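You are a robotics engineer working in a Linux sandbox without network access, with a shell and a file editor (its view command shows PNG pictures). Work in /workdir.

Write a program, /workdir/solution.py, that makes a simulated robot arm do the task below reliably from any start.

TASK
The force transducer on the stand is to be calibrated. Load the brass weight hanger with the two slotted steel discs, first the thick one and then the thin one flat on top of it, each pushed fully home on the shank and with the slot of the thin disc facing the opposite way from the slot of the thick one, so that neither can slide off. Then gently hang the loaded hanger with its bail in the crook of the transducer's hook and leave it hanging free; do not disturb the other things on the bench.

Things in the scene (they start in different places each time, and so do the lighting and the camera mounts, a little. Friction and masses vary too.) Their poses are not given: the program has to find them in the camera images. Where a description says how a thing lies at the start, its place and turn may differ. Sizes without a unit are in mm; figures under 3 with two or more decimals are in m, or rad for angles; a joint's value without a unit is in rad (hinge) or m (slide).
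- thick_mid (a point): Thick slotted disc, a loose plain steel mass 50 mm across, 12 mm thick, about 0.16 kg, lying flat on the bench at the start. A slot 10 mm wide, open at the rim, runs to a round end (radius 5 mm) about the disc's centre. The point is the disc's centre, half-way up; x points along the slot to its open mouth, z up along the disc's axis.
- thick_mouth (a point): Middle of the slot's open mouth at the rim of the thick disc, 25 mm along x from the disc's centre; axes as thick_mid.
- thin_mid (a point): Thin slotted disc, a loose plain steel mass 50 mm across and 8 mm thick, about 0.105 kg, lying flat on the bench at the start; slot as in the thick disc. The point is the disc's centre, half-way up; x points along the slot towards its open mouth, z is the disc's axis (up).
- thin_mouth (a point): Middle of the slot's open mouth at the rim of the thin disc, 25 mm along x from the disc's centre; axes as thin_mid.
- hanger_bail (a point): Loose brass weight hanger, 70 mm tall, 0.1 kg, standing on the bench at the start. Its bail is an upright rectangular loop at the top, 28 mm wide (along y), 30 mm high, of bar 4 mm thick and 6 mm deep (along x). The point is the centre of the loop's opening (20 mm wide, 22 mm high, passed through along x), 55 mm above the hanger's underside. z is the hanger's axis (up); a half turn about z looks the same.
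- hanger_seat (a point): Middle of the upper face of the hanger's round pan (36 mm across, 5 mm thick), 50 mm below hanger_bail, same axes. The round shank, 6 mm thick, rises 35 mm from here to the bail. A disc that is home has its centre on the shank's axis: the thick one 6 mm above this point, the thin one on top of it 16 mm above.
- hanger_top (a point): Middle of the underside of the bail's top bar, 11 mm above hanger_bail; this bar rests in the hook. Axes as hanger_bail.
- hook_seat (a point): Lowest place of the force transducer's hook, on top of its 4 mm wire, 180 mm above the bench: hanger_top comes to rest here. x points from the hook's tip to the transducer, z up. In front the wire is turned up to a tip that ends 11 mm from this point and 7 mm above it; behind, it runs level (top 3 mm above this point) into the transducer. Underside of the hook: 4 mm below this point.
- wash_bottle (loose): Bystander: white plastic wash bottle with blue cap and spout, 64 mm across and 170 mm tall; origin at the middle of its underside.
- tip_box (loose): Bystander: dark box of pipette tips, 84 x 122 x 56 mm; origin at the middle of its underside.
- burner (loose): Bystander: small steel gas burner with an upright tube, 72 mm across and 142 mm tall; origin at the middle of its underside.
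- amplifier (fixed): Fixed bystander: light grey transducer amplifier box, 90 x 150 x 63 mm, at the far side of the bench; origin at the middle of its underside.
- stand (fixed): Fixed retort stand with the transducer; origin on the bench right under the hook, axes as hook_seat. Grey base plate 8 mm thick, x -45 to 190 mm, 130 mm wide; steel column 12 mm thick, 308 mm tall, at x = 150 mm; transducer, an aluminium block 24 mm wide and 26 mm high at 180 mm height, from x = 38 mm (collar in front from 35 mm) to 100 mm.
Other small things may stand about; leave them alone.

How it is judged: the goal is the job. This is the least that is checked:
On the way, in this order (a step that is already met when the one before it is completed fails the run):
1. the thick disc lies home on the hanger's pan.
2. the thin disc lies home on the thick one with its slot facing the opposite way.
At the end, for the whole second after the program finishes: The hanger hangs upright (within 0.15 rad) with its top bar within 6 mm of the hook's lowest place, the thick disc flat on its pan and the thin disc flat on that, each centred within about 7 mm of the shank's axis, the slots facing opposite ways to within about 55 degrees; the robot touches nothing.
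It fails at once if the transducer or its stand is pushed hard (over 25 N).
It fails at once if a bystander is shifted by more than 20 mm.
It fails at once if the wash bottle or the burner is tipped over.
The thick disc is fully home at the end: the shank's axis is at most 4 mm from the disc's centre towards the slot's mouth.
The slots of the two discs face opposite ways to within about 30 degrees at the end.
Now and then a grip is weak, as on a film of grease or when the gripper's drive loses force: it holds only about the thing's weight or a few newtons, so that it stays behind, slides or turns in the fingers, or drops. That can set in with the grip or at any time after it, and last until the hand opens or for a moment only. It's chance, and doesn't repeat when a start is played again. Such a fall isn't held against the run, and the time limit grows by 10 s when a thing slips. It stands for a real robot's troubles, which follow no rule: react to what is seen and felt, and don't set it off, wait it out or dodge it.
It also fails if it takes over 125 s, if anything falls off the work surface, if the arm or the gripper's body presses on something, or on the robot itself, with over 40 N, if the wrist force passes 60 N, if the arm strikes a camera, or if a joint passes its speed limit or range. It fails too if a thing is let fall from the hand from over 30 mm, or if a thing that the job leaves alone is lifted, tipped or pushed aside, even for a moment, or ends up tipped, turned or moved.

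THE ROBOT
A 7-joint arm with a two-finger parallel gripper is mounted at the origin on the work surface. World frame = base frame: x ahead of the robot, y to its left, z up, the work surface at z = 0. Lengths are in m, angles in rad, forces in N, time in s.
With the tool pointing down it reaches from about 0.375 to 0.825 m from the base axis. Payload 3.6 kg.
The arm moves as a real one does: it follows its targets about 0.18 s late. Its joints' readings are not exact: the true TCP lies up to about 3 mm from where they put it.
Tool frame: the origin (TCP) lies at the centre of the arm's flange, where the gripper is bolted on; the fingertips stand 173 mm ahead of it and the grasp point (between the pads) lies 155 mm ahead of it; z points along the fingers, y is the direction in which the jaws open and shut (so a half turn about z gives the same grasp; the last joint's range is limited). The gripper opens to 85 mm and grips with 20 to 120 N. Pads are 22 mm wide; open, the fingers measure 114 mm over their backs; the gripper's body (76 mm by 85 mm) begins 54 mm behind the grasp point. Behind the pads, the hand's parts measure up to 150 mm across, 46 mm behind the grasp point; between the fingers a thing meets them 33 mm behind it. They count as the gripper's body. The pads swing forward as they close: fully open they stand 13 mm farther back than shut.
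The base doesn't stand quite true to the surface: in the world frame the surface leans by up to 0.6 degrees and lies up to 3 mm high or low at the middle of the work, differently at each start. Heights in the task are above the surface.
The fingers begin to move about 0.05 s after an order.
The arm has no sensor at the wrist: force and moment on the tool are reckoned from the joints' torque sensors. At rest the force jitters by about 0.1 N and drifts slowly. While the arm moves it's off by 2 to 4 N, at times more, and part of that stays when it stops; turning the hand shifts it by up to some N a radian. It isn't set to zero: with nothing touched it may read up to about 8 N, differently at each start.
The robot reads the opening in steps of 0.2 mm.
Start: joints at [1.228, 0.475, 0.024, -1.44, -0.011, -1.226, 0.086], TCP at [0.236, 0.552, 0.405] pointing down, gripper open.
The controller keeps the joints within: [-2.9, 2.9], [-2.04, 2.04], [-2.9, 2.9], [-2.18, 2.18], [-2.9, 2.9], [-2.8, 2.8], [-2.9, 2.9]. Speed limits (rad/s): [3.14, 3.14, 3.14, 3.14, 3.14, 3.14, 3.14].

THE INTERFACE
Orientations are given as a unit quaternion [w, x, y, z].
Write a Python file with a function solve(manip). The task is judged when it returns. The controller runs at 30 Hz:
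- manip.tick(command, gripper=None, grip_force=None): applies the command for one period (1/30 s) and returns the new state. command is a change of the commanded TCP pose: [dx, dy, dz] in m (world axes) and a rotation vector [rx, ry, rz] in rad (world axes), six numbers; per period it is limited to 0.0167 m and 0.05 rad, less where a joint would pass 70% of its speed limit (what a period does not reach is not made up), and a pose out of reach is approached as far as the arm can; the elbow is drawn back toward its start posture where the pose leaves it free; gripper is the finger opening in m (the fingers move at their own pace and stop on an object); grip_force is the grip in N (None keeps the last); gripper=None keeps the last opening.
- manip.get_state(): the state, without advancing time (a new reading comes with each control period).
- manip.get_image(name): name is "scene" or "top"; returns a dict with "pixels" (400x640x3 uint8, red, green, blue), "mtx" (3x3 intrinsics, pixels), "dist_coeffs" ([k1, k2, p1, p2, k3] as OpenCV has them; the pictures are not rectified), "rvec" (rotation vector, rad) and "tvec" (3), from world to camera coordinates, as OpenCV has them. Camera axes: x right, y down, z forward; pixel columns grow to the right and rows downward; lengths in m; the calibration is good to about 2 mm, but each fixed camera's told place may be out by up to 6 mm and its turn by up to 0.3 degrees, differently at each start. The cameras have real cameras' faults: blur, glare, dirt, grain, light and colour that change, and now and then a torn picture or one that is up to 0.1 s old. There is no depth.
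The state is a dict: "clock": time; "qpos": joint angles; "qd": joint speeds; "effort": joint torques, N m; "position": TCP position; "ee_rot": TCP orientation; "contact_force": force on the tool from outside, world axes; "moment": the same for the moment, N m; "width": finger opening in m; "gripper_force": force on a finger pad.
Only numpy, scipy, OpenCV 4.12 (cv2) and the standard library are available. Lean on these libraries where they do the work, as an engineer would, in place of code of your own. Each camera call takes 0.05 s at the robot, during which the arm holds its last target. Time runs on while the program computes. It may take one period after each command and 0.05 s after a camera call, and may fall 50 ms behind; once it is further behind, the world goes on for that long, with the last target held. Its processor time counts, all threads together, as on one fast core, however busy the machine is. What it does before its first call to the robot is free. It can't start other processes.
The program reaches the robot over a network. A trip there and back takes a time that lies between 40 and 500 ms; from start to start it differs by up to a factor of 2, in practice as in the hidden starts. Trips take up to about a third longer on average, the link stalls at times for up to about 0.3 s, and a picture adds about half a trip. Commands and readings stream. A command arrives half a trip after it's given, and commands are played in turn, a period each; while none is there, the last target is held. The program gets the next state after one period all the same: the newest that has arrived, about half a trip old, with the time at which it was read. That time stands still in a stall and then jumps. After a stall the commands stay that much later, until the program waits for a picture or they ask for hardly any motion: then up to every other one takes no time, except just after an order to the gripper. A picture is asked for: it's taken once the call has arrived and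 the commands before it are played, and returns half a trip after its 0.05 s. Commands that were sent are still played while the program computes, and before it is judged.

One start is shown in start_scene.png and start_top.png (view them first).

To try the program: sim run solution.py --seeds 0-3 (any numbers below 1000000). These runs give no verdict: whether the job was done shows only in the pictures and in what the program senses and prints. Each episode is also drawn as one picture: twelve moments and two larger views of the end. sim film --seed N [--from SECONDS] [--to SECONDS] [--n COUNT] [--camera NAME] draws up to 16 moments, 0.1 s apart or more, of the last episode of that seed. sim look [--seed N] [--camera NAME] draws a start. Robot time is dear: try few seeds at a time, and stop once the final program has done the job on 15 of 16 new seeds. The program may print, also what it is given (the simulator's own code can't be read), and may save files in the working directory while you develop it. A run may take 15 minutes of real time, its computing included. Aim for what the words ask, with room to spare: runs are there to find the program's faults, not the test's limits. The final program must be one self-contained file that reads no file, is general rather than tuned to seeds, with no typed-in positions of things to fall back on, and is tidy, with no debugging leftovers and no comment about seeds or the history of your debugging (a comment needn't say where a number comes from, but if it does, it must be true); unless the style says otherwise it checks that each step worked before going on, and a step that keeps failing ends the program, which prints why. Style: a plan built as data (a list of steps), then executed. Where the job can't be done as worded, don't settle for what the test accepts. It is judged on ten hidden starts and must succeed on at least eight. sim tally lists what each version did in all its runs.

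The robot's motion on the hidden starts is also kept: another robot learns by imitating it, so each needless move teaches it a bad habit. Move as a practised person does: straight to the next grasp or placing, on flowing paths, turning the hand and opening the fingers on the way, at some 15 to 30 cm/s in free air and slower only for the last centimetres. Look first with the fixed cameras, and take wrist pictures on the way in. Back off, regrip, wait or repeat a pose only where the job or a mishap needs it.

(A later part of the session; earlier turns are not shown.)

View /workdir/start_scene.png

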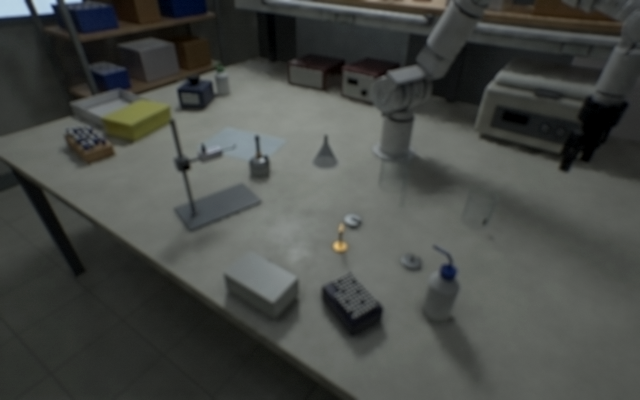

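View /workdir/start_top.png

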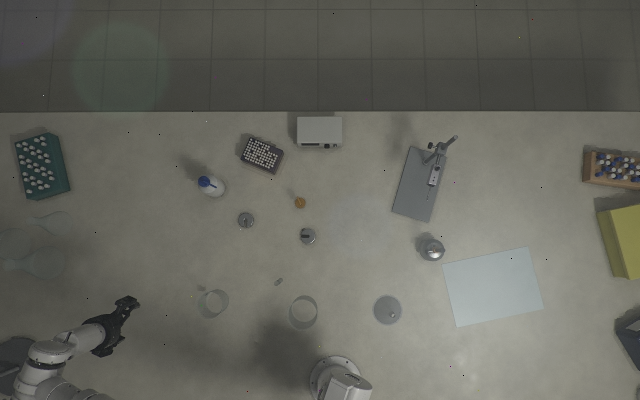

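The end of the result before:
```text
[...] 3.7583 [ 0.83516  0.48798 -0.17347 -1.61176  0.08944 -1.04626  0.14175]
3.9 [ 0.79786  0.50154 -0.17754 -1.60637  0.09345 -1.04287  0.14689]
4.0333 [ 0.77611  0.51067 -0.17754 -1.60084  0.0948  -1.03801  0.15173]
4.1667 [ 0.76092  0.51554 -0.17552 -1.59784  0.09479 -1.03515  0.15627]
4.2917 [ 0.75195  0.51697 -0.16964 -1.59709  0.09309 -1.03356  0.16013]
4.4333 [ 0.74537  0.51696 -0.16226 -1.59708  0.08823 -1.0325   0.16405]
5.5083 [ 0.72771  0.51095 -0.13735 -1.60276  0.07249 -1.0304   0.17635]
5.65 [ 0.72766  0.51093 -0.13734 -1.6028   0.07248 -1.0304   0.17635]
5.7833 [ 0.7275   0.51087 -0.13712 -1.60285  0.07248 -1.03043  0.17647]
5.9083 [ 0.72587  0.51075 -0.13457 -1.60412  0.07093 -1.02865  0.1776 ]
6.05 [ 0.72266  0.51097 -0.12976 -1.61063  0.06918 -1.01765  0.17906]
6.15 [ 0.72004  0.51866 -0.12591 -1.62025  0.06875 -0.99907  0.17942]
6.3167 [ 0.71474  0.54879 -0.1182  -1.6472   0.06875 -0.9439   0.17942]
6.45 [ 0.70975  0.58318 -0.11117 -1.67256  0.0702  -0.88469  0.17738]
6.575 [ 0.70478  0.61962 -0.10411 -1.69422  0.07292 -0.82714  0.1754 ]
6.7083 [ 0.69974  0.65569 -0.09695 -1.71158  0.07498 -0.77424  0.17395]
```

```bash
cd /workdir; cat > kin2.py <<'E'
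import pickle,numpy as np,cv2
from scipy.spatial.transform import Rotation as Ro
from scipy.optimize import least_squares
np.set_printoptions(precision=5,suppress=True,linewidth=200)
AX=np.array([[0,0,1],[0,1,0],[0,0,1],[0,-1,0],[0,0,1],[0,-1,0],[0,0,1.]])
LK=np.array([[0,0,.24778],[0,.07087,0],[0,0,.48869],[0,-.06073,0],[0,0,.39596],[0,-.05584,0],[0,0,.14308]])
FL=Ro.from_euler('z',3.14118).as_matrix()
def fk(q):
    R=np.eye(3);p=np.zeros(3);a=[];o=[]
    for ax,l,t in zip(AX,LK,q):
        a.append(R@ax);o.append(p);R=R@cv2.Rodrigues(ax*t)[0];p=p+R@l
    a=np.array(a)
    return p,R@FL,np.vstack([np.cross(a,p-np.array(o)).T,a.T])
if __name__=='__main__':
  log,pics=pickle.load(open('data/e1.pkl','rb'))
  print(fk(log[200][2]['qpos'])[0]-log[200][2]['position'])
  U=[np.zeros(6)]*21+[np.r_[b[0]-a[0],(Ro.from_quat(b[1])*Ro.from_quat(a[1]).inv()).as_rotvec()] for a,b in zip(log[20:],log[21:])]
  ck=np.array([l[2]['clock'] for l in log]);rest=np.where(np.diff(ck)>.7)[0];print(rest)
  Q=np.array([log[i+2][2]['qpos'] for i in rest])
  def sim(x):
    q0=x[:7];d=x[7:14];qc=q0.copy();q=log[5][2]['qpos'].copy();P,R,_=fk(qc);out=[];oc=[]
    for u in U:
        P=P+u[:3];R=cv2.Rodrigues(np.clip(u[3:],-.05,.05))[0]@R
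        for it in range(2):
            p,r,J=fk(qc);Ji=np.linalg.pinv(J)
            qc=qc+Ji@np.r_[P-p,Ro.from_matrix(R@r.T).as_rotvec()]+(it==0)*x[14]*(np.eye(7)-Ji@J)@(q0-qc)
        q=np.clip(q,qc-d,qc+d);out.append(q);oc.append(qc)
    return np.array(out),np.array(oc)
  x0=np.r_[1.2277,.4774,.0248,-1.4421,-.0098,-1.2255,.0858,.0037,.00185,.0017,.0017,.0016,.0015,.0015,.03]
  for g in(.01,.02,.03,.05,.08):x0[14]=g;print(g,np.abs(sim(x0)[0][rest]-Q).mean(0))
  x0[14]=.04
  r=least_squares(lambda x:np.r_[(sim(x)[0][rest]-Q).ravel(),(x-x0)[:14]*.03],x0,x_scale=.001,max_nfev=12)
  print(r.x);o,oc=sim(r.x);print((o[rest]-Q)*1000);print((Q-oc[rest])*1000)
  print(np.array([fk(a)[0]-fk(b)[0] for a,b in zip(o[rest],Q)])*1000)
E
python3 kin2.py
```

```text
[ 0.      -0.      -0.00001]
[109 160 315 375 495 540]
0.01 [0.06146 0.02579 0.08881 0.02242 0.08057 0.01361 0.06855]
0.02 [0.06032 0.02577 0.08805 0.02131 0.0795  0.01303 0.06783]
0.03 [0.0602  0.02561 0.08791 0.02112 0.07884 0.01251 0.06746]
0.05 [0.0601  0.02545 0.08773 0.02102 0.07815 0.01206 0.06702]
0.08 [0.0602  0.02534 0.08766 0.021   0.07778 0.0119  0.06669]
[ 1.14826  0.44879  0.13283 -1.4732  -0.05541 -1.21658  0.14206  0.00687  0.00008  0.00449  0.00063  0.02661  0.00324 -0.00147  0.69375]
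[[ -3.71668  -6.99352   8.47757  -5.30571 -23.97319   2.29424  11.31652]
 [ 18.72572   0.6334  -34.57754   4.19058  10.68306  -0.88831 -18.8989 ]
 [-36.59306  -8.0611   42.64677 -10.58227   2.9464   -4.02846  34.23983]
 [-53.99241 -14.88233  58.29895 -14.85173 -51.59801   6.03344  34.22079]
 [  9.75115   1.26427 -23.50471   9.7963   11.66254  -7.83127 -15.30918]
 [ 42.24053  21.95817 -82.16582  23.58418  55.16966  -8.16713 -58.3878 ]]
[[ 10.58743   6.91252  -3.99751   4.67231  -2.63241  -5.53813 -12.78692]
 [-11.85496  -0.71381  30.08836  -3.55626 -37.28123  -2.35558  17.4285 ]
 [ 43.44724   8.14109 -47.11314  11.20814  23.64263   7.2718  -35.71023]
 [ 47.12166  14.96188 -53.80977  14.21741  24.98765  -2.78954 -35.69119]
 [ -2.88039  -1.32291  19.01553  -9.16198 -30.26013   4.58738  13.83878]
 [-49.11044 -21.87622  86.65373 -24.21818 -81.7789   11.41081  56.9174 ]]
[[ 0.07762 -1.57997  2.60252]
 [ 2.1728  -4.38694  3.75067]
 [-1.97265 -1.37101  1.00746]
 [ 5.15409 -7.50788  2.52364]
 [ 1.58343 -4.26189  3.59102]
 [ 2.22056 -8.54672  2.06777]]
```

```bash
cd /workdir; cat > kin3.py <<'E'
from kin2 import *
log,pics=pickle.load(open('data/e1.pkl','rb'))
ck=np.array([l[2]['clock'] for l in log]);Q=np.array([l[2]['qpos'] for l in log]);q0=np.r_[1.2277,.4774,.0248,-1.4421,-.0098,-1.2255,.0858]
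gap=np.where(np.diff(ck)>.4)[0];print(gap,len(log))
A=[];b=[]
for i in range(30,len(log)-7,6):
    if any(-8<i-g<22 for g in gap):continue
    q=Q[i+3];n=np.linalg.svd(fk(q)[2])[2][-1];n*=np.sign(n[2])
    A.append(n*(q0-q));b.append(n@(Q[i+6]-Q[i])/(ck[i+6]-ck[i]));print(i,round(b[-1],4),A[-1].round(3))
A=np.array(A);b=np.array(b);x=np.linalg.lstsq(A,b)[0];print(x,(A@x-b).std(),b.std())
E
python3 kin3.py
```

```text
[109 160 315 375 495 540] 601
30 -0.0006 [ 0.002  0.    -0.001  0.     0.001 -0.    -0.   ]
36 0.0004 [ 0.001  0.     0.001  0.     0.001 -0.    -0.   ]
42 0.01 [-0.004 -0.001  0.008 -0.002  0.001 -0.    -0.001]
48 0.0096 [-0.016 -0.002  0.022 -0.006  0.004 -0.001 -0.003]
54 0.0169 [-0.031 -0.003  0.04  -0.011  0.008 -0.001 -0.006]
60 0.0292 [-0.055 -0.004  0.064 -0.017  0.013 -0.002 -0.008]
66 0.0466 [-0.085 -0.005  0.088 -0.021  0.02  -0.004 -0.011]
72 0.0586 [-0.119 -0.004  0.111 -0.024  0.027 -0.006 -0.013]
78 0.0705 [-0.149 -0.002  0.126 -0.025  0.033 -0.007 -0.015]
84 0.0923 [-0.177  0.001  0.135 -0.025  0.038 -0.009 -0.018]
90 0.0665 [-0.197  0.004  0.138 -0.024  0.042 -0.009 -0.021]
96 0.0674 [-0.208  0.006  0.137 -0.023  0.043 -0.01  -0.023]
132 0.0583 [-0.228  0.009  0.096 -0.03   0.034 -0.013 -0.034]
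138 0.0473 [-0.219  0.017  0.084 -0.037  0.038 -0.02  -0.036]
144 0.0411 [-0.209  0.023  0.073 -0.041  0.043 -0.028 -0.038]
150 0.0273 [-0.2    0.028  0.064 -0.044  0.047 -0.034 -0.04 ]
186 0.021 [-0.202  0.028  0.051 -0.046  0.039 -0.034 -0.047]
192 0.0186 [-0.202  0.028  0.05  -0.046  0.038 -0.034 -0.048]
198 0.0191 [-0.202  0.028  0.049 -0.046  0.037 -0.034 -0.049]
204 0.018 [-0.202  0.028  0.048 -0.046  0.036 -0.034 -0.049]
210 0.0168 [-0.202  0.028  0.046 -0.046  0.035 -0.034 -0.05 ]
216 0.0156 [-0.202  0.028  0.045 -0.046  0.034 -0.034 -0.051]
222 0.01 [-0.202  0.028  0.044 -0.046  0.034 -0.034 -0.052]
228 0.0117 [-0.203  0.028  0.043 -0.047  0.033 -0.034 -0.052]
234 0.0096 [-0.203  0.028  0.042 -0.047  0.032 -0.034 -0.052]
240 0.0163 [-0.203  0.028  0.042 -0.047  0.031 -0.034 -0.053]
246 0.0129 [-0.204  0.028  0.041 -0.047  0.03  -0.034 -0.054]
252 0.013 [-0.205  0.028  0.041 -0.047  0.03  -0.033 -0.054]
258 0.011 [-0.206  0.027  0.04  -0.047  0.029 -0.033 -0.055]
264 0.0104 [-0.207  0.027  0.04  -0.047  0.028 -0.032 -0.055]
270 0.005 [-0.208  0.027  0.037 -0.047  0.026 -0.032 -0.051]
276 -0.0037 [-0.219  0.024  0.022 -0.048  0.01  -0.027 -0.01 ]
282 -0.0504 [-0.242  0.02  -0.009 -0.051 -0.019 -0.019  0.073]
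288 -0.0866 [-0.272  0.015 -0.049 -0.054 -0.051 -0.008  0.181]
294 -0.123 [-0.302  0.011 -0.09  -0.056 -0.078  0.001  0.289]
300 -0.1517 [-0.329  0.008 -0.126 -0.058 -0.098  0.008  0.39 ]
306 -0.153 [-0.339  0.007 -0.139 -0.058 -0.103  0.01   0.444]
342 -0.087 [-0.297  0.011 -0.063 -0.051 -0.046 -0.005  0.419]
348 -0.0578 [-0.285  0.011 -0.032 -0.047 -0.023 -0.009  0.344]
354 -0.0301 [-0.275  0.011 -0.007 -0.044 -0.008 -0.011  0.287]
360 -0.0102 [-0.263  0.01   0.023 -0.039  0.006 -0.012  0.22 ]
366 0.0005 [-0.259  0.01   0.034 -0.037  0.011 -0.012  0.195]
402 0.0136 [-0.277  0.007  0.055 -0.041  0.02  -0.014  0.178]
408 0.0282 [-0.3    0.006  0.079 -0.045  0.029 -0.016  0.171]
414 0.0452 [-0.329  0.004  0.104 -0.049  0.039 -0.019  0.163]
420 0.0655 [-0.359  0.004  0.127 -0.05   0.049 -0.021  0.157]
426 0.0959 [-0.391  0.004  0.145 -0.05   0.058 -0.023  0.15 ]
432 0.0771 [-0.416  0.005  0.156 -0.049  0.063 -0.024  0.144]
438 0.0666 [-0.429  0.006  0.158 -0.048  0.065 -0.024  0.139]
444 0.0825 [-0.436  0.007  0.155 -0.047  0.064 -0.024  0.136]
450 0.0805 [-0.442  0.006  0.148 -0.048  0.061 -0.023  0.133]
456 0.0785 [-0.446  0.006  0.142 -0.048  0.058 -0.022  0.131]
462 0.0758 [-0.453  0.006  0.135 -0.048  0.054 -0.022  0.128]
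468 0.068 [-0.454  0.006  0.127 -0.05   0.054 -0.023  0.129]
474 0.0532 [-0.439  0.011  0.114 -0.054  0.057 -0.029  0.138]
480 0.0483 [-0.414  0.018  0.098 -0.058  0.065 -0.037  0.152]
486 0.0438 [-0.399  0.022  0.087 -0.06   0.069 -0.043  0.16 ]
522 0.0598 [-0.4    0.021  0.109 -0.058  0.079 -0.043  0.065]
528 0.0689 [-0.398  0.02   0.127 -0.056  0.085 -0.041  0.015]
564 0.0548 [-0.447  0.014  0.115 -0.053  0.062 -0.031 -0.008]
570 0.0588 [-0.489  0.011  0.116 -0.047  0.052 -0.023  0.009]
576 0.064 [-0.533  0.008  0.116 -0.039  0.044 -0.017  0.027]
582 0.0817 [-0.569  0.006  0.113 -0.031  0.038 -0.012  0.04 ]
588 0.0555 [-0.592  0.005  0.108 -0.025  0.033 -0.009  0.047]
[-0.01119 -0.09801  0.5351   0.59803  0.41784 -0.09416 -0.01862] 0.006338445484874276 0.053486565790970664
```

```bash
cd /workdir; python3 - <<'E'
s=open('kin2.py').read()
s=s[:s.index('  x0=np.r_')].replace("x[14]*(np.eye(7)-Ji@J)@(q0-qc)","(np.eye(7)-Ji@J)@(x[14:21]*(q0-qc))")+'''
  from scipy.signal import lfilter
  QQ=np.array([l[2]['qpos'] for l in log])
  N=np.array([np.linalg.svd(fk(q)[2])[2][-1] for q in QQ])
  idx=np.array([i for i in range(40,600,5) if not any(-1<i-g<16 for g in rest)])
  x0=np.r_[1.2277,.4774,.0248,-1.4421,-.0098,-1.2255,.0858,.0037,.00185,.0017,.0017,.0016,.0015,.0015,0,0,.017,.017,.017,0,0]
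  def f(w):
    o,oc=sim(np.r_[x0[:14],w]);return np.r_[(o[rest]-Q).ravel(),.2*((o[idx-13]-QQ[idx])*N[idx]).sum(1)]
  r=least_squares(f,x0[14:],x_scale=.001,max_nfev=8)
  print(r.x,r.fun[42:].std()*5);o,oc=sim(np.r_[x0[:14],r.x]);print((o[rest]-Q)*1000);print((Q-oc[rest])*1000)
  print(np.array([fk(a)[0]-fk(b)[0] for a,b in zip(o[rest],Q)])*1000)
'''
open('kin2.py','w').write(s)
E
python3 kin2.py
```

```text
[ 0.      -0.      -0.00001]
[109 160 315 375 495 540]
[0.00019 0.03015 0.02225 0.03359 0.01488 0.00292 0.00131] 0.0031081928783592773
[[ 1.62103  2.85528  2.18384 -1.36584  2.6077  -0.15298 -1.7444 ]
 [ 0.86213  1.69507  3.10156 -0.13059  1.13943 -0.44658 -1.11676]
 [ 0.32657  1.40398 -1.78064 -2.69633 -3.08461  1.70453  3.34103]
 [-1.58708  4.41575 -0.5412  -2.80584  0.1013   1.62249 -1.9235 ]
 [ 1.20273  2.27617  2.04    -0.46502  0.60417 -0.54395 -1.08119]
 [ 0.35386  3.33373  2.81076 -1.28417  2.3776   0.28515 -2.70726]]
[[ 2.07897 -1.00528 -3.88384  3.06584 -1.0077  -1.34702  0.2444 ]
 [ 2.83787 -1.44375 -4.80156  1.83059  0.46057 -1.05342 -0.38324]
 [-4.02657 -3.25398  3.48064  0.99633  1.48461 -1.37671 -1.84103]
 [-0.50275 -2.56575 -0.09443  1.64616 -0.13919 -0.24998  0.4235 ]
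 [ 2.49727 -1.26031 -3.74     2.16502  0.99583 -0.95605 -0.41881]
 [ 3.34614 -1.48373 -4.51076  2.98417 -0.7776  -1.78515  1.20726]]
[[-1.34284  1.80109 -2.36361]
 [-1.20371  1.69114 -1.32075]
 [-0.29511 -1.24495 -1.37096]
 [ 0.00548 -1.41972 -3.33791]
 [-0.34927  1.58331 -1.49987]
 [-0.51889  1.62173 -2.41774]]
```

```bash
cd /workdir; python3 - <<'E'
s=open('kin2.py').read()
s=s[:s.index('  def f(w)')]+'''
  import sys
  W=[np.eye(7),np.array([[0,1,1,1,0,0,0]]),np.array([[0,1,1,1,1,0,0]]),np.array([[0,1,1,1,1,1,0]])][int(sys.argv[1])]
  ex=lambda w:np.r_[w[:14],w[14:-3]@W]
  def f(w):
    o,oc=sim(ex(w));e=[]
    for a,b in zip(o[rest],Q):
      v=fk(b)[2]@(a-b);v[:3]+=w[-3:];e+=list(v*[4,4,4,1,1,1])
    return np.r_[e,.3*((o[rest]-Q)*N[rest]).sum(1),.1*((o[idx-13]-QQ[idx])*N[idx]).sum(1),(w[:14]-x0[:14])*.7]
  r=least_squares(f,np.r_[x0[:14],x0[14:] if len(W)>1 else .02,0,0,0],x_scale=.001,max_nfev=6)
  o,oc=sim(ex(r.x));print(W[0],r.cost,r.x,'\\n',r.fun[:36].reshape(6,6)*1000/[4,4,4,1,1,1],r.fun[36:42]/.3)
'''
open('kin4.py','w').write(s)
E
for i in 0 1 2 3; do OMP_NUM_THREADS=1 python3 kin4.py $i & done; wait
```

```text
[ 0.      -0.      -0.00001]
[109 160 315 375 495 540]
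[0 1 1 1 1 0 0] 0.0002526968900708667 [ 1.23554  0.4786   0.01048 -1.43668 -0.00358 -1.22661  0.07945  0.00172  0.00039  0.0023   0.00015  0.00085  0.0001   0.00068  0.01804 -0.00033 -0.0001   0.0002 ] 
 [[-0.14654  0.04553 -0.09827  0.74242  0.78936  0.12441]
 [-0.03529 -0.04439  0.18241  0.58109  0.14142  0.05427]
 [ 0.14729  0.13242  0.0593   0.21636  1.39338  0.00587]
 [ 0.29624 -0.08566 -0.44451  0.27466  1.956    1.49475]
 [-0.05398 -0.03271  0.42077  0.5955  -0.11799 -0.0617 ]
 [-0.20773 -0.01518 -0.1197   0.72608  0.32315 -0.06375]] [-0.01592 -0.00189  0.01967  0.01224  0.01313  0.01994]
[ 0.      -0.      -0.00001]
[109 160 315 375 495 540]
[0 1 1 1 1 1 0] 1.5685553227537328e-05 [ 1.22855  0.47662  0.02229 -1.44072 -0.01037 -1.22462  0.08539  0.00107  0.00034  0.00152  0.00025  0.00062  0.00026  0.00061  0.0194   0.00001 -0.00009  0.00073] 
 [[-0.09099  0.06171 -0.11106 -0.00011  0.45587  0.09454]
 [ 0.01275 -0.01195  0.14445 -0.02136 -0.07538 -0.0183 ]
 [ 0.02298  0.07625 -0.00246  0.06515  0.55065 -0.17414]
 [ 0.19573 -0.10508 -0.28042 -0.07698  0.60342  0.41905]
 [ 0.00539 -0.01915  0.38927 -0.00594 -0.38818 -0.08441]
 [-0.14585 -0.00177 -0.13978  0.02258  0.42073 -0.05506]] [ 0.00221  0.00111  0.00465  0.00062 -0.00157 -0.0019 ]
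[ 0.      -0.      -0.00001]
[109 160 315 375 495 540]
[0 1 1 1 0 0 0] 7.312288323190032e-05 [ 1.23192  0.47631  0.01668 -1.43911 -0.00711 -1.22651  0.08272  0.00184  0.00037  0.00244  0.00025  0.00092  0.00025  0.00075  0.02865  0.00003  0.00028 -0.00018] 
 [[-0.15398  0.05987 -0.08604  0.29466  0.57363 -0.00933]
 [-0.0292  -0.03071  0.18441  0.09534 -0.06899 -0.09789]
 [ 0.11183  0.09333 -0.01109  0.24007  1.09093 -0.16025]
 [ 0.2923  -0.10534 -0.43919  0.17463  1.35472  1.09367]
 [-0.03311 -0.02157  0.4385   0.08091 -0.29354 -0.19983]
 [-0.18784  0.00442 -0.08659  0.20514  0.30734 -0.18029]] [ 0.00868  0.00776  0.01195  0.00276 -0.00487 -0.00847]
[ 0.      -0.      -0.00001]
[109 160 315 375 495 540]
[1. 0. 0. 0. 0. 0. 0.] 1.1491712604361149e-05 [ 1.22751  0.47645  0.02382 -1.44111 -0.01119 -1.2244   0.08602  0.00102  0.00034  0.00147  0.00026  0.00068  0.00027  0.00064 -0.00027  0.02319  0.02129  0.03392  0.01305 -0.00191  0.00083 -0.00002
 -0.00011  0.00081] 
 [[-0.08817  0.06411 -0.11237  0.00003  0.45046  0.07997]
 [ 0.01555 -0.01121  0.14167 -0.02616 -0.08272 -0.05309]
 [ 0.01569  0.07472  0.00142  0.04121  0.46466 -0.15929]
 [ 0.1911  -0.10616 -0.27359 -0.14345  0.48712  0.45831]
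 [ 0.00826 -0.01969  0.38598 -0.01021 -0.4187  -0.12005]
 [-0.14243 -0.00176 -0.14311  0.01067  0.41746 -0.08568]] [-0.00139 -0.00045  0.00266 -0.00034 -0.00055 -0.00122]
```

```bash
cd /workdir; python3 - <<'E'
s=open('exp1.py').read()
s=s[:s.index("    print(s['position']);pic()")]+'''
    pic()
    go([.48,.30,.25],1.0,3,hold=170);pic()
    for ax in ([-.53,.85,0],[.85,.53,0],[0,0,1]):
        for d in (12,9,6,0,-12,-9,-6,0):
            go(np.array([.48,.30,.25])+np.array(ax)*d/1000,1.0,.4,hold=16);pic()
    pickle.dump((log,pics),open('data/e2.pkl','wb'))
'''
open('exp2.py','w').write(s)
E
sim run exp2.py --seeds 1 | head -4
cat > v.py <<'E'
from vis import *
import pickle
np.set_printoptions(precision=2,suppress=True,linewidth=200)
log,pics=pickle.load(open('data/e2.pkl','rb'))
def knuckle(s): return s['position']+Rotation.from_quat(s['ee_rot'],scalar_first=True).apply([0,.066,.09])
def mid(s): return s['position']+Rotation.from_quat(s['ee_rot'],scalar_first=True).apply([0,0,.11])
s0=pics[1][0]
cmd=[np.zeros(3)]+[np.array(ax)*d for ax in ([-.53,.85,0],[.85,.53,0],[0,0,1]) for d in (12,9,6,0,-12,-9,-6,0)]
for (s,*ff),c in zip(pics[1:],cmd):
  o=[]
  for f,f0,fn,r in zip(ff,pics[1][1:],(mid,knuckle),(55,17)):
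    ph=Photo([f]);u0=ph.project(fn(s0));u=ph.project(fn(s))
    g=lambda f:cv2.GaussianBlur(f['pixels'][...,1].astype(np.float32),(0,0),1)
    a=cv2.getRectSubPix(g(f0),(r,r),tuple(u0));G=g(f)
    def res(x):
        b=cv2.getRectSubPix(G,(r,r),tuple(u+x));return ((b-b.mean())/b.std()-(a-a.mean())/a.std()).ravel().astype(float)
    x=optimize.least_squares(res,[0,0],lambda x:optimize.approx_fprime(x,res,.05)).x
    o.append(x*np.linalg.norm(fn(s)-ph.eye)/ph.mtx[0,0]*1000)
  print(c,'read-cmd',(s['position']-s0['position'])*1000-c,'seen-read',*o,s['effort'][:4])
E
python3 v.py
```

```text
seed 1: ran (57.01 s, 0.06 s of it while the program computed)
  peaks (forces smoothed over 0.04 s; joint_speed as a share of its limit): {'wrist_N': 1.11, 'joint_speed': 0.11}
  printed:
    9.46 [ 3.39 -2.21  2.61] [ 0.9 -5.5 -5.1] [-1.6 -1.7  1.4] [ 0.66  0.59 -0.03 -1.7   0.02 -0.85 -0.38] 0.08543999999999999
[0. 0. 0.] read-cmd [0. 0. 0.] seen-read [0. 0.] [0. 0.] [ -2.46 -49.21   0.49   7.26]
[-6.36 10.2   0.  ] read-cmd [-1.41  2.4  -0.05] seen-read [-0.3  -0.22] [ 3.6  -1.18] [ -0.83 -49.96  -1.95   6.32]
[-4.77  7.65  0.  ] read-cmd [ 0.03 -0.04 -0.01] seen-read [-0.05 -0.11] [ 0.43 -0.01] [ -1.58 -50.08  -1.57   8.51]
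[-3.18  5.1   0.  ] read-cmd [-0.09  0.08  0.08] seen-read [-0.05 -0.07] [ 0.23 -0.05] [ -2.22 -48.88   0.59   8.14]
[-0.  0.  0.] read-cmd [-0.06  0.09  0.08] seen-read [ 0.04 -0.01] [ 0.1  -0.05] [ -2.4  -46.03   0.59   8.52]
[  6.36 -10.2   -0.  ] read-cmd [ 0.8  -1.68  0.06] seen-read [-0.21 -0.21] [-5.01  2.27] [ -0.78 -42.45   1.07   8.97]
[ 4.77 -7.65 -0.  ] read-cmd [-0.22  0.2   0.02] seen-read [-0.04 -0.3 ] [0.   0.28] [  3.88 -35.93   1.86  13.82]
[ 3.18 -5.1  -0.  ] read-cmd [ 0.34 -0.53  0.02] seen-read [ 0.53 -0.12] [-0.3   0.49] [  3.09 -34.07   0.75  13.63]
[-0.  0.  0.] read-cmd [ 0.15  0.07 -0.01] seen-read [ 0.09 -0.11] [-0.06 -0.04] [  2.61 -37.45  -0.1   11.06]
[10.2   6.36  0.  ] read-cmd [-0.78 -0.02  0.06] seen-read [-0.23  0.45] [ 0.17 -0.48] [ -1.23 -29.94   1.31  17.19]
[7.65 4.77 0.  ] read-cmd [ 0.61  0.11 -1.37] seen-read [ 0.33 -1.05] [-0.33  0.19] [  3.23 -52.2   -2.23   7.66]
[5.1  3.18 0.  ] read-cmd [0.08 0.07 0.02] seen-read [-0.08 -0.02] [0.06 0.2 ] [  3.21 -51.1   -3.83   8.06]
[0. 0. 0.] read-cmd [0.19 0.13 0.05] seen-read [-0.06 -0.13] [0.12 0.19] [  2.35 -50.53  -4.62   7.33]
[-10.2   -6.36  -0.  ] read-cmd [0.29 0.22 0.07] seen-read [-0.09 -0.44] [0.47 0.43] [  2.82 -49.8   -4.2    7.83]
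[-7.65 -4.77 -0.  ] read-cmd [-0.67 -0.16  1.42] seen-read [-0.12  0.96] [ 0.64 -0.14] [ -1.19 -27.27  -1.11  16.35]
[-5.1  -3.18 -0.  ] read-cmd [-0.07 -0.07 -0.02] seen-read [ 0.04 -0.07] [-0.03  0.  ] [ -1.75 -28.68   0.88  16.76]
[0. 0. 0.] read-cmd [-0.16 -0.1  -0.03] seen-read [0.07 0.05] [-0.11 -0.14] [ -2.15 -28.46   0.62  16.78]
[ 0  0 12] read-cmd [ 0.02  0.   -1.01] seen-read [ 0.12 -0.82] [ 0.1  -0.09] [ -3.13 -49.14   0.3   16.92]
[0 0 9] read-cmd [0.68 0.51 2.63] seen-read [-0.76  0.89] [1.56 1.48] [ -2.52 -28.17   0.49   8.51]
[0 0 6] read-cmd [ 0.02 -0.02  0.07] seen-read [-0.1  -0.04] [0.25 0.21] [ -1.11 -28.04   1.31   7.92]
[0 0 0] read-cmd [ 0.04 -0.05  0.17] seen-read [ 0.02 -0.  ] [-0.04  0.08] [ -1.6  -28.07   1.09   7.35]
[  0   0 -12] read-cmd [-0.07  0.12  0.27] seen-read [0.13 0.33] [-0.23  0.22] [ -0.44 -27.76   1.51   6.77]
[ 0  0 -9] read-cmd [-0.59 -0.6  -2.48] seen-read [ 0.68 -0.97] [-1.14 -1.17] [  1.46 -49.88  -2.97  14.24]
[ 0  0 -6] read-cmd [-0.03  0.02 -0.09] seen-read [ 0.13 -0.07] [0.06 0.11] [  3.07 -50.37  -3.23  16.23]
[0 0 0] read-cmd [-0.05  0.05 -0.17] seen-read [ 0.03 -0.28] [0.02 0.06] [  3.03 -51.05  -3.3   17.54]
```

```bash
cd /workdir; cat > v2.py <<'E'
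from vis import *
import pickle
np.set_printoptions(precision=2,suppress=True,linewidth=200)
log,pics=pickle.load(open('data/e2.pkl','rb'))
b=log[259]
for l in log[258:345:2]+log[705:800:2]:
    s=l[2];print(s['clock'],(l[0]-b[0])*1000,(s['position']-b[2]['position'])*1000,(s['qpos']-b[2]['qpos'])*1000,s['effort'][:4])
E
python3 v2.py; sed -i "s/^s0=pics\[1\]\[0\]/pics=[(next((l[2] for l in log if l[2]['clock']>p[0]['clock']+.5),p[0]),)+p[1:] for p in pics]\ns0=pics[1][0]/" v.py; python3 v.py
```

```text
9.425 [0. 0. 0.] [-0.  0. -0.] [ 0.06  0.02 -0.08  0.02  0.06 -0.01 -0.05] [ -2.47 -49.24   0.47   7.28]
10.4167 [-0.03  0.05  0.  ] [-0.  0.  0.] [-0.67 -0.2   0.97 -0.24 -0.72  0.06  0.61] [ -2.42 -49.12   0.55   7.22]
10.4917 [-0.66  1.06  0.  ] [-0. -0. -0.] [-0.66 -0.19  0.97 -0.25 -0.73  0.06  0.62] [ -2.43 -49.07   0.54   7.15]
10.575 [-2.2   3.54  0.  ] [-0.  0. -0.] [-0.66 -0.19  0.97 -0.24 -0.72  0.06  0.61] [ -2.44 -49.12   0.51   7.18]
10.6417 [-4.16  6.66  0.  ] [-0.  0. -0.] [-0.66 -0.19  0.97 -0.24 -0.72  0.06  0.61] [ -2.43 -49.14   0.53   7.2 ]
10.7083 [-5.7   9.14  0.  ] [-0.  0. -0.] [-0.66 -0.19  0.97 -0.24 -0.73  0.06  0.61] [ -2.39 -49.14   0.57   7.2 ]
10.7583 [-6.33 10.15  0.  ] [-0.  0. -0.] [-0.67 -0.2   0.97 -0.24 -0.72  0.06  0.61] [ -2.26 -49.15   0.62   7.17]
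10.8417 [-6.36 10.2   0.  ] [-0.  0. -0.] [-0.66 -0.19  0.97 -0.24 -0.72  0.06  1.03] [ -0.15 -49.31   0.76   7.01]
10.8917 [-6.36 10.2   0.  ] [-0.  0.  0.] [-0.65 -0.19  0.96 -0.24 -0.72  0.06  1.99] [  3.31 -49.4    1.06   6.81]
10.975 [-6.36 10.2   0.  ] [-0.21  0.39 -0.  ] [ 0.01 -0.19  1.16 -0.23 -1.07  0.07  5.75] [  3.27 -49.94   0.63   6.8 ]
11.0417 [-6.36 10.2   0.  ] [-0.68  1.2  -0.01] [ 1.45 -0.2   1.44 -0.24 -1.23  0.06 10.32] [  3.21 -51.21   0.45   6.97]
11.1083 [-6.36 10.2   0.  ] [-1.42  2.42 -0.02] [ 3.94 -0.17  1.54 -0.24 -1.43  0.06 14.93] [  5.52 -52.13   0.92   7.72]
11.15 [-6.36 10.2   0.  ] [-2.39  4.02 -0.01] [ 7.13 -0.19  1.7  -0.23 -1.65  0.06 17.23] [  4.58 -51.46   1.91   7.51]
11.2417 [-6.36 10.2   0.  ] [-5.06  8.26 -0.04] [15.62 -0.2   2.09 -0.24 -1.64  0.06 20.41] [  4.14 -52.21   1.56   8.34]
11.3083 [-6.36 10.2   0.  ] [-7.12 11.46 -0.05] [22.2  -0.2   2.23 -0.24 -1.64  0.07 21.56] [  4.12 -51.86   1.58   7.34]
12.3417 [-6.35 10.19  0.  ] [-6.41 10.2  -0.03] [19.1  -0.52  3.08 -0.67 -2.31  0.06 23.13] [ -0.78 -50.06  -1.08   8.76]
12.4 [-6.2   9.94  0.  ] [-6.41 10.2  -0.03] [19.09 -0.52  3.08 -0.67 -2.31  0.06 23.13] [ -0.8  -50.03  -1.17   8.86]
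12.4417 [-5.81  9.32  0.  ] [-6.41 10.19 -0.03] [19.09 -0.52  3.08 -0.67 -2.31  0.06 23.13] [ -0.81 -49.91  -1.22   8.9 ]
12.5417 [-5.32  8.53  0.  ] [-6.41 10.19 -0.03] [19.09 -0.52  3.08 -0.67 -2.31  0.06 23.13] [ -0.84 -49.79  -1.39   8.95]
12.6 [-4.93  7.91  0.  ] [-6.41 10.19 -0.03] [19.09 -0.52  3.08 -0.67 -2.31  0.06 23.13] [ -0.88 -49.71  -1.5    8.97]
12.675 [-4.78  7.66  0.  ] [-6.4  10.19 -0.03] [19.07 -0.52  3.08 -0.67 -2.31  0.06 23.13] [ -0.98 -49.59  -1.63   8.96]
12.7333 [-4.77  7.65  0.  ] [-6.38 10.15 -0.03] [18.99 -0.52  3.08 -0.67 -2.31  0.06 23.13] [ -1.12 -49.48  -1.67   8.99]
12.8083 [-4.77  7.65  0.  ] [-6.26  9.96 -0.03] [18.6  -0.52  3.08 -0.67 -2.31  0.06 23.13] [ -1.42 -49.97  -2.     9.37]
12.875 [-4.77  7.65  0.  ] [-6.06  9.65 -0.02] [17.95 -0.53  3.09 -0.67 -2.3   0.06 22.77] [ -1.63 -49.87  -2.06   9.07]
12.925 [-4.77  7.65  0.  ] [-5.82  9.28 -0.03] [17.17 -0.52  3.09 -0.67 -2.31  0.06 21.88] [ -1.5  -50.22  -2.11   8.99]
13.0 [-4.77  7.65  0.  ] [-5.4   8.63 -0.03] [15.82 -0.52  3.08 -0.67 -2.31  0.06 20.48] [ -0.56 -49.84  -1.32   8.91]
13.0583 [-4.77  7.65  0.  ] [-5.13  8.2  -0.03] [14.92 -0.52  3.08 -0.68 -2.31  0.06 19.6 ] [ -1.07 -49.78  -1.8    8.57]
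13.1333 [-4.77  7.65  0.  ] [-4.9   7.85 -0.03] [14.19 -0.52  3.07 -0.67 -2.31  0.06 18.89] [ -1.12 -49.9   -1.54   8.65]
13.2083 [-4.77  7.65  0.  ] [-4.78  7.67 -0.02] [13.83 -0.52  3.08 -0.68 -2.45  0.06 18.53] [ -1.55 -49.78  -1.56   8.62]
14.1917 [-4.76  7.64  0.  ] [-4.65  7.64  0.23] [13.29 -1.    3.65 -0.67 -3.03  0.33 18.29] [ -1.73 -49.96   0.94   6.57]
14.2667 [-4.61  7.39  0.  ] [-4.66  7.66  0.23] [13.29 -1.01  3.69 -0.68 -3.03  0.33 18.29] [ -1.77 -49.95   0.89   6.44]
14.3333 [-4.22  6.77  0.  ] [-4.67  7.67  0.24] [13.29 -1.02  3.71 -0.67 -3.03  0.33 18.29] [ -1.8  -49.93   0.86   6.45]
14.375 [-3.73  5.98  0.  ] [-4.67  7.68  0.23] [13.29 -1.01  3.73 -0.68 -3.04  0.33 18.28] [ -1.85 -50.01   0.85   6.46]
14.4667 [-3.34  5.36  0.  ] [-4.79  7.59  0.13] [13.29 -1.02  3.75 -1.05 -3.03  0.34 18.29] [ -1.98 -50.49   0.66   7.52]
14.525 [-3.19  5.11  0.  ] [-4.81  7.58  0.12] [13.29 -1.03  3.75 -1.1  -3.03  0.33 18.29] [ -2.15 -50.53   0.63   7.5 ]
14.5917 [-3.18  5.1   0.  ] [-4.81  7.57  0.11] [13.27 -1.03  3.75 -1.12 -3.03  0.33 18.29] [ -2.32 -50.56   0.64   7.41]
14.6667 [-3.18  5.1   0.  ] [-4.72  7.43  0.11] [12.97 -1.03  3.75 -1.12 -3.03  0.33 18.24] [ -2.41 -50.32   0.62   7.54]
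14.7333 [-3.18  5.1   0.  ] [-4.53  7.12  0.11] [12.34 -1.03  3.75 -1.12 -3.02  0.33 17.5 ] [ -2.08 -49.65   1.11   7.25]
14.775 [-3.18  5.1   0.  ] [-4.33  6.82  0.11] [11.7  -1.03  3.75 -1.12 -3.02  0.33 16.87] [ -2.32 -50.06   0.88   7.75]
14.8667 [-3.18  5.1   0.  ] [-3.82  6.    0.11] [10.01 -1.03  3.74 -1.12 -3.03  0.33 15.31] [ -2.69 -50.03   0.44   7.7 ]
14.9167 [-3.18  5.1   0.  ] [-3.58  5.62  0.11] [ 9.18 -1.03  3.79 -1.12 -3.03  0.33 14.6 ] [ -3.14 -49.45  -0.35   7.67]
14.9917 [-3.18  5.1   0.  ] [-3.39  5.37  0.09] [ 8.42 -1.03  4.05 -1.11 -3.03  0.33 13.91] [ -2.54 -49.32   0.22   7.86]
15.0667 [-3.18  5.1   0.  ] [-3.3   5.23  0.08] [ 8.03 -1.03  4.15 -1.12 -3.03  0.33 13.56] [ -2.48 -49.29   0.28   8.13]
16.0833 [-3.16  5.07  0.  ] [-3.18  5.1   0.08] [ 7.56 -1.03  4.43 -1.12 -3.42  0.34 13.36] [ -2.45 -47.46   0.39   8.58]
39.45 [0. 0. 0.] [-0.35 -0.21 -0.05] [-3.52 -1.6   5.22 -2.52 -3.91  0.97  3.4 ] [ -2.15 -28.8    0.62  17.15]
39.525 [0. 0. 0.] [-0.16 -0.1  -0.03] [-3.66 -1.32  5.37 -1.91 -4.01  0.64  3.45] [ -2.15 -28.46   0.62  16.78]
40.6333 [0.   0.   0.43] [-0.01 -0.    0.01] [-3.87 -1.16  5.64 -1.42 -4.19  0.38  3.56] [ -2.49 -28.53   0.36  16.86]
40.675 [0.   0.   2.52] [-0.01 -0.    0.01] [-3.88 -1.16  5.64 -1.42 -4.18  0.38  3.56] [ -2.5  -28.54   0.34  16.85]
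40.7583 [0. 0. 6.] [-0.01 -0.    0.01] [-3.88 -1.16  5.64 -1.42 -4.19  0.38  3.55] [ -2.52 -28.57   0.33  16.89]
40.825 [0.   0.   9.48] [-0.01 -0.    0.01] [-3.88 -1.16  5.64 -1.42 -4.19  0.38  3.56] [ -2.52 -28.58   0.31  16.86]
40.8917 [ 0.    0.   11.57] [-0.01 -0.    0.01] [-3.88 -1.16  5.64 -1.42 -4.19  0.38  3.55] [ -2.5  -28.6    0.33  16.84]
40.9667 [ 0.  0. 12.] [-0.01 -0.    0.01] [-3.88 -1.16  5.64 -1.41 -4.19  0.33  3.55] [ -2.55 -30.24   0.29  17.14]
41.025 [ 0.  0. 12.] [-0.06 -0.04  0.08] [-3.88 -1.14  5.64 -1.13 -4.18 -0.85  3.56] [ -2.47 -35.79   0.41  17.01]
41.1 [ 0.  0. 12.] [-0.02  0.01  0.5 ] [-3.87 -1.15  5.64  0.26 -4.18 -4.34  3.7 ] [ -2.44 -50.36   0.42  16.78]
41.1667 [ 0.  0. 12.] [-0.04 -0.05  1.71] [-3.9  -2.39  5.64  1.91 -4.5  -9.44  3.83] [ -1.07 -53.11   1.58  17.45]
41.2333 [ 0.  0. 12.] [0.04 0.02 4.49] [ -3.87  -6.11   5.64   4.14  -4.75 -14.81   3.97] [ -2.77 -50.61   0.18  16.51]
41.2917 [ 0.  0. 12.] [0.12 0.06 6.96] [ -3.88  -9.57   5.63   5.84  -4.93 -18.76   4.07] [ -2.51 -48.8    0.53  15.61]
41.35 [ 0.  0. 12.] [0.12 0.06 8.8 ] [ -3.88 -12.25   5.63   6.91  -5.02 -21.48   4.15] [ -2.57 -49.44   0.63  16.91]
41.4167 [ 0.  0. 12.] [ 0.08  0.03 10.11] [ -3.87 -14.24   5.63   7.5   -5.07 -23.33   4.22] [ -2.53 -49.16   0.98  17.2 ]
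41.5 [ 0.  0. 12.] [ 0.02  0.   10.99] [ -3.9  -15.64   5.7    7.79  -5.14 -24.47   4.28] [ -3.13 -49.14   0.3   16.92]
42.5083 [ 0.    0.   11.89] [ 0.07 -0.12 12.01] [ -4.34 -17.36   6.04   7.98  -5.45 -25.23   4.45] [ -2.41 -49.48   0.65  16.86]
42.575 [ 0.    0.   11.37] [ 0.06 -0.11 12.  ] [ -4.34 -17.36   6.05   7.98  -5.45 -25.23   4.45] [ -2.42 -49.48   0.65  16.88]
42.6333 [ 0.   0.  10.5] [ 0.06 -0.12 12.  ] [ -4.34 -17.36   6.04   7.98  -5.45 -25.23   4.45] [ -2.46 -49.48   0.62  16.9 ]
42.675 [0.   0.   9.63] [ 0.06 -0.12 12.  ] [ -4.34 -17.36   6.04   7.98  -5.45 -25.23   4.45] [ -2.45 -49.51   0.61  16.92]
42.7583 [0.   0.   9.11] [ 0.06 -0.12 12.  ] [ -4.34 -17.36   6.04   7.98  -5.45 -25.24   4.44] [ -2.45 -49.56   0.64  17.01]
42.8417 [0. 0. 9.] [ 0.06 -0.11 12.  ] [ -4.33 -17.36   6.04   7.98  -5.45 -25.23   4.45] [ -2.47 -49.12   0.69  16.96]
42.9083 [0. 0. 9.] [ 0.06 -0.12 12.  ] [ -4.33 -17.36   6.04   7.98  -5.45 -25.24   4.45] [ -2.48 -47.88   0.74  16.65]
42.9667 [0. 0. 9.] [ 0.06 -0.12 12.  ] [ -4.34 -17.36   6.04   7.98  -5.45 -25.23   4.44] [ -2.48 -45.28   0.81  15.94]
43.0333 [0. 0. 9.] [ 0.08 -0.1  12.  ] [ -4.34 -17.36   6.04   7.96  -5.45 -25.01   4.44] [ -2.32 -41.14   1.03  14.74]
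43.1083 [0. 0. 9.] [ 0.3   0.14 12.  ] [ -4.34 -17.36   6.19   7.99  -5.45 -22.96   4.44] [ -2.44 -36.5    0.55  13.37]
43.175 [0. 0. 9.] [ 0.44  0.34 11.99] [ -4.34 -17.36   6.36   7.98  -5.45 -21.44   4.44] [ -2.75 -32.5    0.2   11.57]
43.2417 [0. 0. 9.] [ 0.56  0.42 11.99] [ -4.33 -17.36   6.36   7.98  -5.45 -20.43   4.44] [ -2.99 -29.44   0.05  10.87]
43.3083 [0. 0. 9.] [ 0.63  0.47 11.98] [ -4.34 -17.35   6.36   7.98  -5.45 -19.82   4.44] [ -2.9  -27.71   0.11   9.67]
43.375 [0. 0. 9.] [ 0.68  0.51 11.63] [ -4.34 -16.74   6.36   7.97  -5.45 -19.45   4.44] [ -2.52 -28.17   0.49   8.51]
44.4083 [0.   0.   8.89] [0.02 0.   8.99] [ -4.59 -13.45   6.66   5.47  -5.45 -18.78   4.55] [ -0.96 -28.51   1.6    7.85]
44.475 [0.   0.   8.37] [ 0.02 -0.01  8.99] [ -4.6  -13.45   6.65   5.46  -5.45 -18.78   4.55] [ -0.94 -28.49   1.65   7.8 ]
44.5417 [0.  0.  7.5] [ 0.02 -0.    8.99] [ -4.6  -13.45   6.65   5.46  -5.45 -18.77   4.55] [ -0.9  -28.6    1.68   7.9 ]
44.6083 [0.   0.   6.63] [ 0.01 -0.    8.99] [ -4.6  -13.45   6.66   5.46  -5.45 -18.78   4.55] [ -0.92 -28.66   1.64   7.92]
44.675 [0.   0.   6.11] [ 0.01 -0.    8.99] [ -4.6  -13.45   6.65   5.45  -5.45 -18.78   4.56] [ -0.86 -28.67   1.67   7.92]
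44.725 [0. 0. 6.] [ 0.01 -0.01  8.99] [ -4.6  -13.45   6.65   5.45  -5.45 -18.78   4.55] [ -0.93 -28.54   1.65   7.98]
44.8083 [0. 0. 6.] [ 0.02 -0.    8.94] [ -4.6  -13.43   6.65   5.33  -5.45 -18.38   4.56] [ -0.9  -28.09   1.65   7.71]
44.875 [0. 0. 6.] [0.03 0.01 8.54] [ -4.6  -12.86   6.65   5.06  -5.45 -17.59   4.55] [ -0.35 -27.87   2.17   7.85]
44.9417 [0. 0. 6.] [ 0.02 -0.    7.92] [ -4.59 -12.03   6.65   4.57  -5.45 -16.4    4.56] [ -0.48 -27.31   2.03   7.17]
45.0167 [0. 0. 6.] [ 0.01 -0.02  7.14] [ -4.6  -10.98   6.66   3.95  -5.45 -14.86   4.55] [ -0.67 -27.88   1.81   7.63]
45.075 [0. 0. 6.] [ 0.01 -0.03  6.65] [ -4.6  -10.31   6.65   3.56  -5.45 -13.89   4.55] [ -1.3  -28.7    1.17   8.14]
45.1417 [0. 0. 6.] [ 0.01 -0.02  6.3 ] [ -4.6   -9.85   6.66   3.29  -5.45 -13.16   4.55] [ -0.94 -28.43   1.49   8.18]
45.2083 [0. 0. 6.] [ 0.01 -0.02  6.14] [ -4.59  -9.63   6.66   3.15  -5.46 -12.75   4.56] [ -1.13 -28.29   1.29   8.04]
45.275 [0. 0. 6.] [ 0.02 -0.02  6.07] [ -4.6   -9.54   6.66   3.09  -5.45 -12.54   4.55] [ -1.11 -28.04   1.31   7.92]
46.2667 [0.   0.   5.79] [ 0.01 -0.02  6.01] [ -4.59  -9.49   6.66   3.    -5.45 -12.34   4.55] [ -0.87 -28.12   1.43   7.93]
46.3167 [0.   0.   4.74] [ 0.02 -0.03  6.02] [ -4.6   -9.49   6.66   3.    -5.45 -12.34   4.55] [ -0.94 -28.09   1.4    7.92]
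46.4 [0. 0. 3.] [ 0.01 -0.02  6.01] [ -4.6   -9.48   6.66   3.    -5.45 -12.34   4.55] [ -0.87 -28.08   1.45   7.9 ]
46.4583 [0.   0.   1.26] [ 0.01 -0.02  6.01] [ -4.6   -9.49   6.66   3.    -5.45 -12.35   4.55] [ -0.87 -28.1    1.41   7.87]
[0. 0. 0.] read-cmd [0. 0. 0.] seen-read [0. 0.] [0. 0.] [ -2.42 -49.12   0.55   7.22]
[-6.36 10.2   0.  ] read-cmd [-0.05 -0.   -0.03] seen-read [ 2.64 -0.12] [0.78 0.09] [ -0.78 -50.06  -1.08   8.76]
[-4.77  7.65  0.  ] read-cmd [ 0.12 -0.01  0.23] seen-read [-0.12 -0.01] [0.58 0.17] [ -1.73 -49.96   0.94   6.57]
[-3.18  5.1   0.  ] read-cmd [ 0.01 -0.    0.08] seen-read [ 0.09 -0.09] [0.15 0.07] [ -2.45 -47.46   0.39   8.58]
[-0.  0.  0.] read-cmd [ 0.07 -0.05  0.06] seen-read [ 0.23 -0.05] [-0.04  0.1 ] [ -3.22 -44.88  -0.31   7.47]
[  6.36 -10.2   -0.  ] read-cmd [-1.54  2.37  0.02] seen-read [-5.05 -0.34] [-0.38  0.1 ] [  3.93 -39.16   1.23  12.8 ]
[ 4.77 -7.65 -0.  ] read-cmd [-0.24  0.29  0.02] seen-read [-0.13 -0.32] [0.08 0.25] [ -0.31 -34.79   2.04  14.54]
[ 3.18 -5.1  -0.  ] read-cmd [0.01 0.02 0.02] seen-read [-0.13 -0.13] [0.31 0.17] [  3.01 -34.46   0.86  11.78]
[-0.  0.  0.] read-cmd [ 0.14  0.17 -0.01] seen-read [-0.02 -0.15] [ 0.03 -0.04] [  3.03 -40.2   -1.05   7.67]
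[10.2   6.36  0.  ] read-cmd [ 0.01 -0.03 -0.  ] seen-read [ 0.05 -0.01] [0.1  0.28] [ -1.04 -29.89   1.51  17.37]
[7.65 4.77 0.  ] read-cmd [-0.    0.02  0.01] seen-read [-0.12  0.29] [-0.01 -0.11] [  3.89 -52.76  -3.62   8.01]
[5.1  3.18 0.  ] read-cmd [-0.01  0.   -0.01] seen-read [-0.04  0.02] [-0.01  0.11] [  2.69 -51.52  -3.96   7.89]
[0. 0. 0.] read-cmd [ 0.   -0.   -0.01] seen-read [ 0.03 -0.03] [-0.04 -0.02] [  2.4  -50.55  -4.55   7.69]
[-10.2   -6.36  -0.  ] read-cmd [ 0.   -0.   -0.02] seen-read [ 0.06 -0.29] [0.21 0.12] [  3.59 -49.92  -3.58   7.48]
[-7.65 -4.77 -0.  ] read-cmd [-0.01 -0.01 -0.02] seen-read [ 0.27 -0.46] [0.36 0.18] [ -2.24 -27.43   0.65  16.6 ]
[-5.1  -3.18 -0.  ] read-cmd [ 0.01 -0.01 -0.01] seen-read [ 0.   -0.12] [0.02 0.08] [ -1.3  -28.59   0.45  16.6 ]
[0. 0. 0.] read-cmd [-0.   -0.01  0.01] seen-read [ 0.02 -0.03] [-0.    0.02] [ -2.51 -28.58   0.34  16.87]
[ 0  0 12] read-cmd [ 0.07 -0.12  0.  ] seen-read [ 0.03 -0.02] [0.23 0.13] [ -2.4  -49.44   0.68  16.86]
[0 0 9] read-cmd [ 0.02 -0.   -0.  ] seen-read [ 0.19 -0.47] [0.24 0.19] [ -0.93 -28.54   1.65   7.83]
[0 0 6] read-cmd [ 0.02 -0.03  0.01] seen-read [-0.09 -0.09] [0.23 0.21] [ -0.89 -28.17   1.42   7.95]
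[0 0 0] read-cmd [ 0.01 -0.02  0.01] seen-read [-0.03 -0.14] [-0.01  0.02] [ -1.36 -27.9    1.43   7.3 ]
[  0   0 -12] read-cmd [-0.06  0.15 -0.03] seen-read [0.14 0.05] [-0.25  0.21] [  0.55 -27.63  -1.36   6.82]
[ 0  0 -9] read-cmd [ 0.11 -0.25 -0.  ] seen-read [-0.03  0.27] [-0.06  0.11] [  2.49 -51.34  -3.7   16.69]
[ 0  0 -6] read-cmd [-0.03  0.02 -0.02] seen-read [ 0.13 -0.  ] [0.07 0.11] [  2.67 -50.5   -3.42  16.35]
[0 0 0] read-cmd [-0.05  0.05 -0.17] seen-read [ 0.04 -0.28] [0.02 0.06] [  3.03 -51.05  -3.3   17.54]
```

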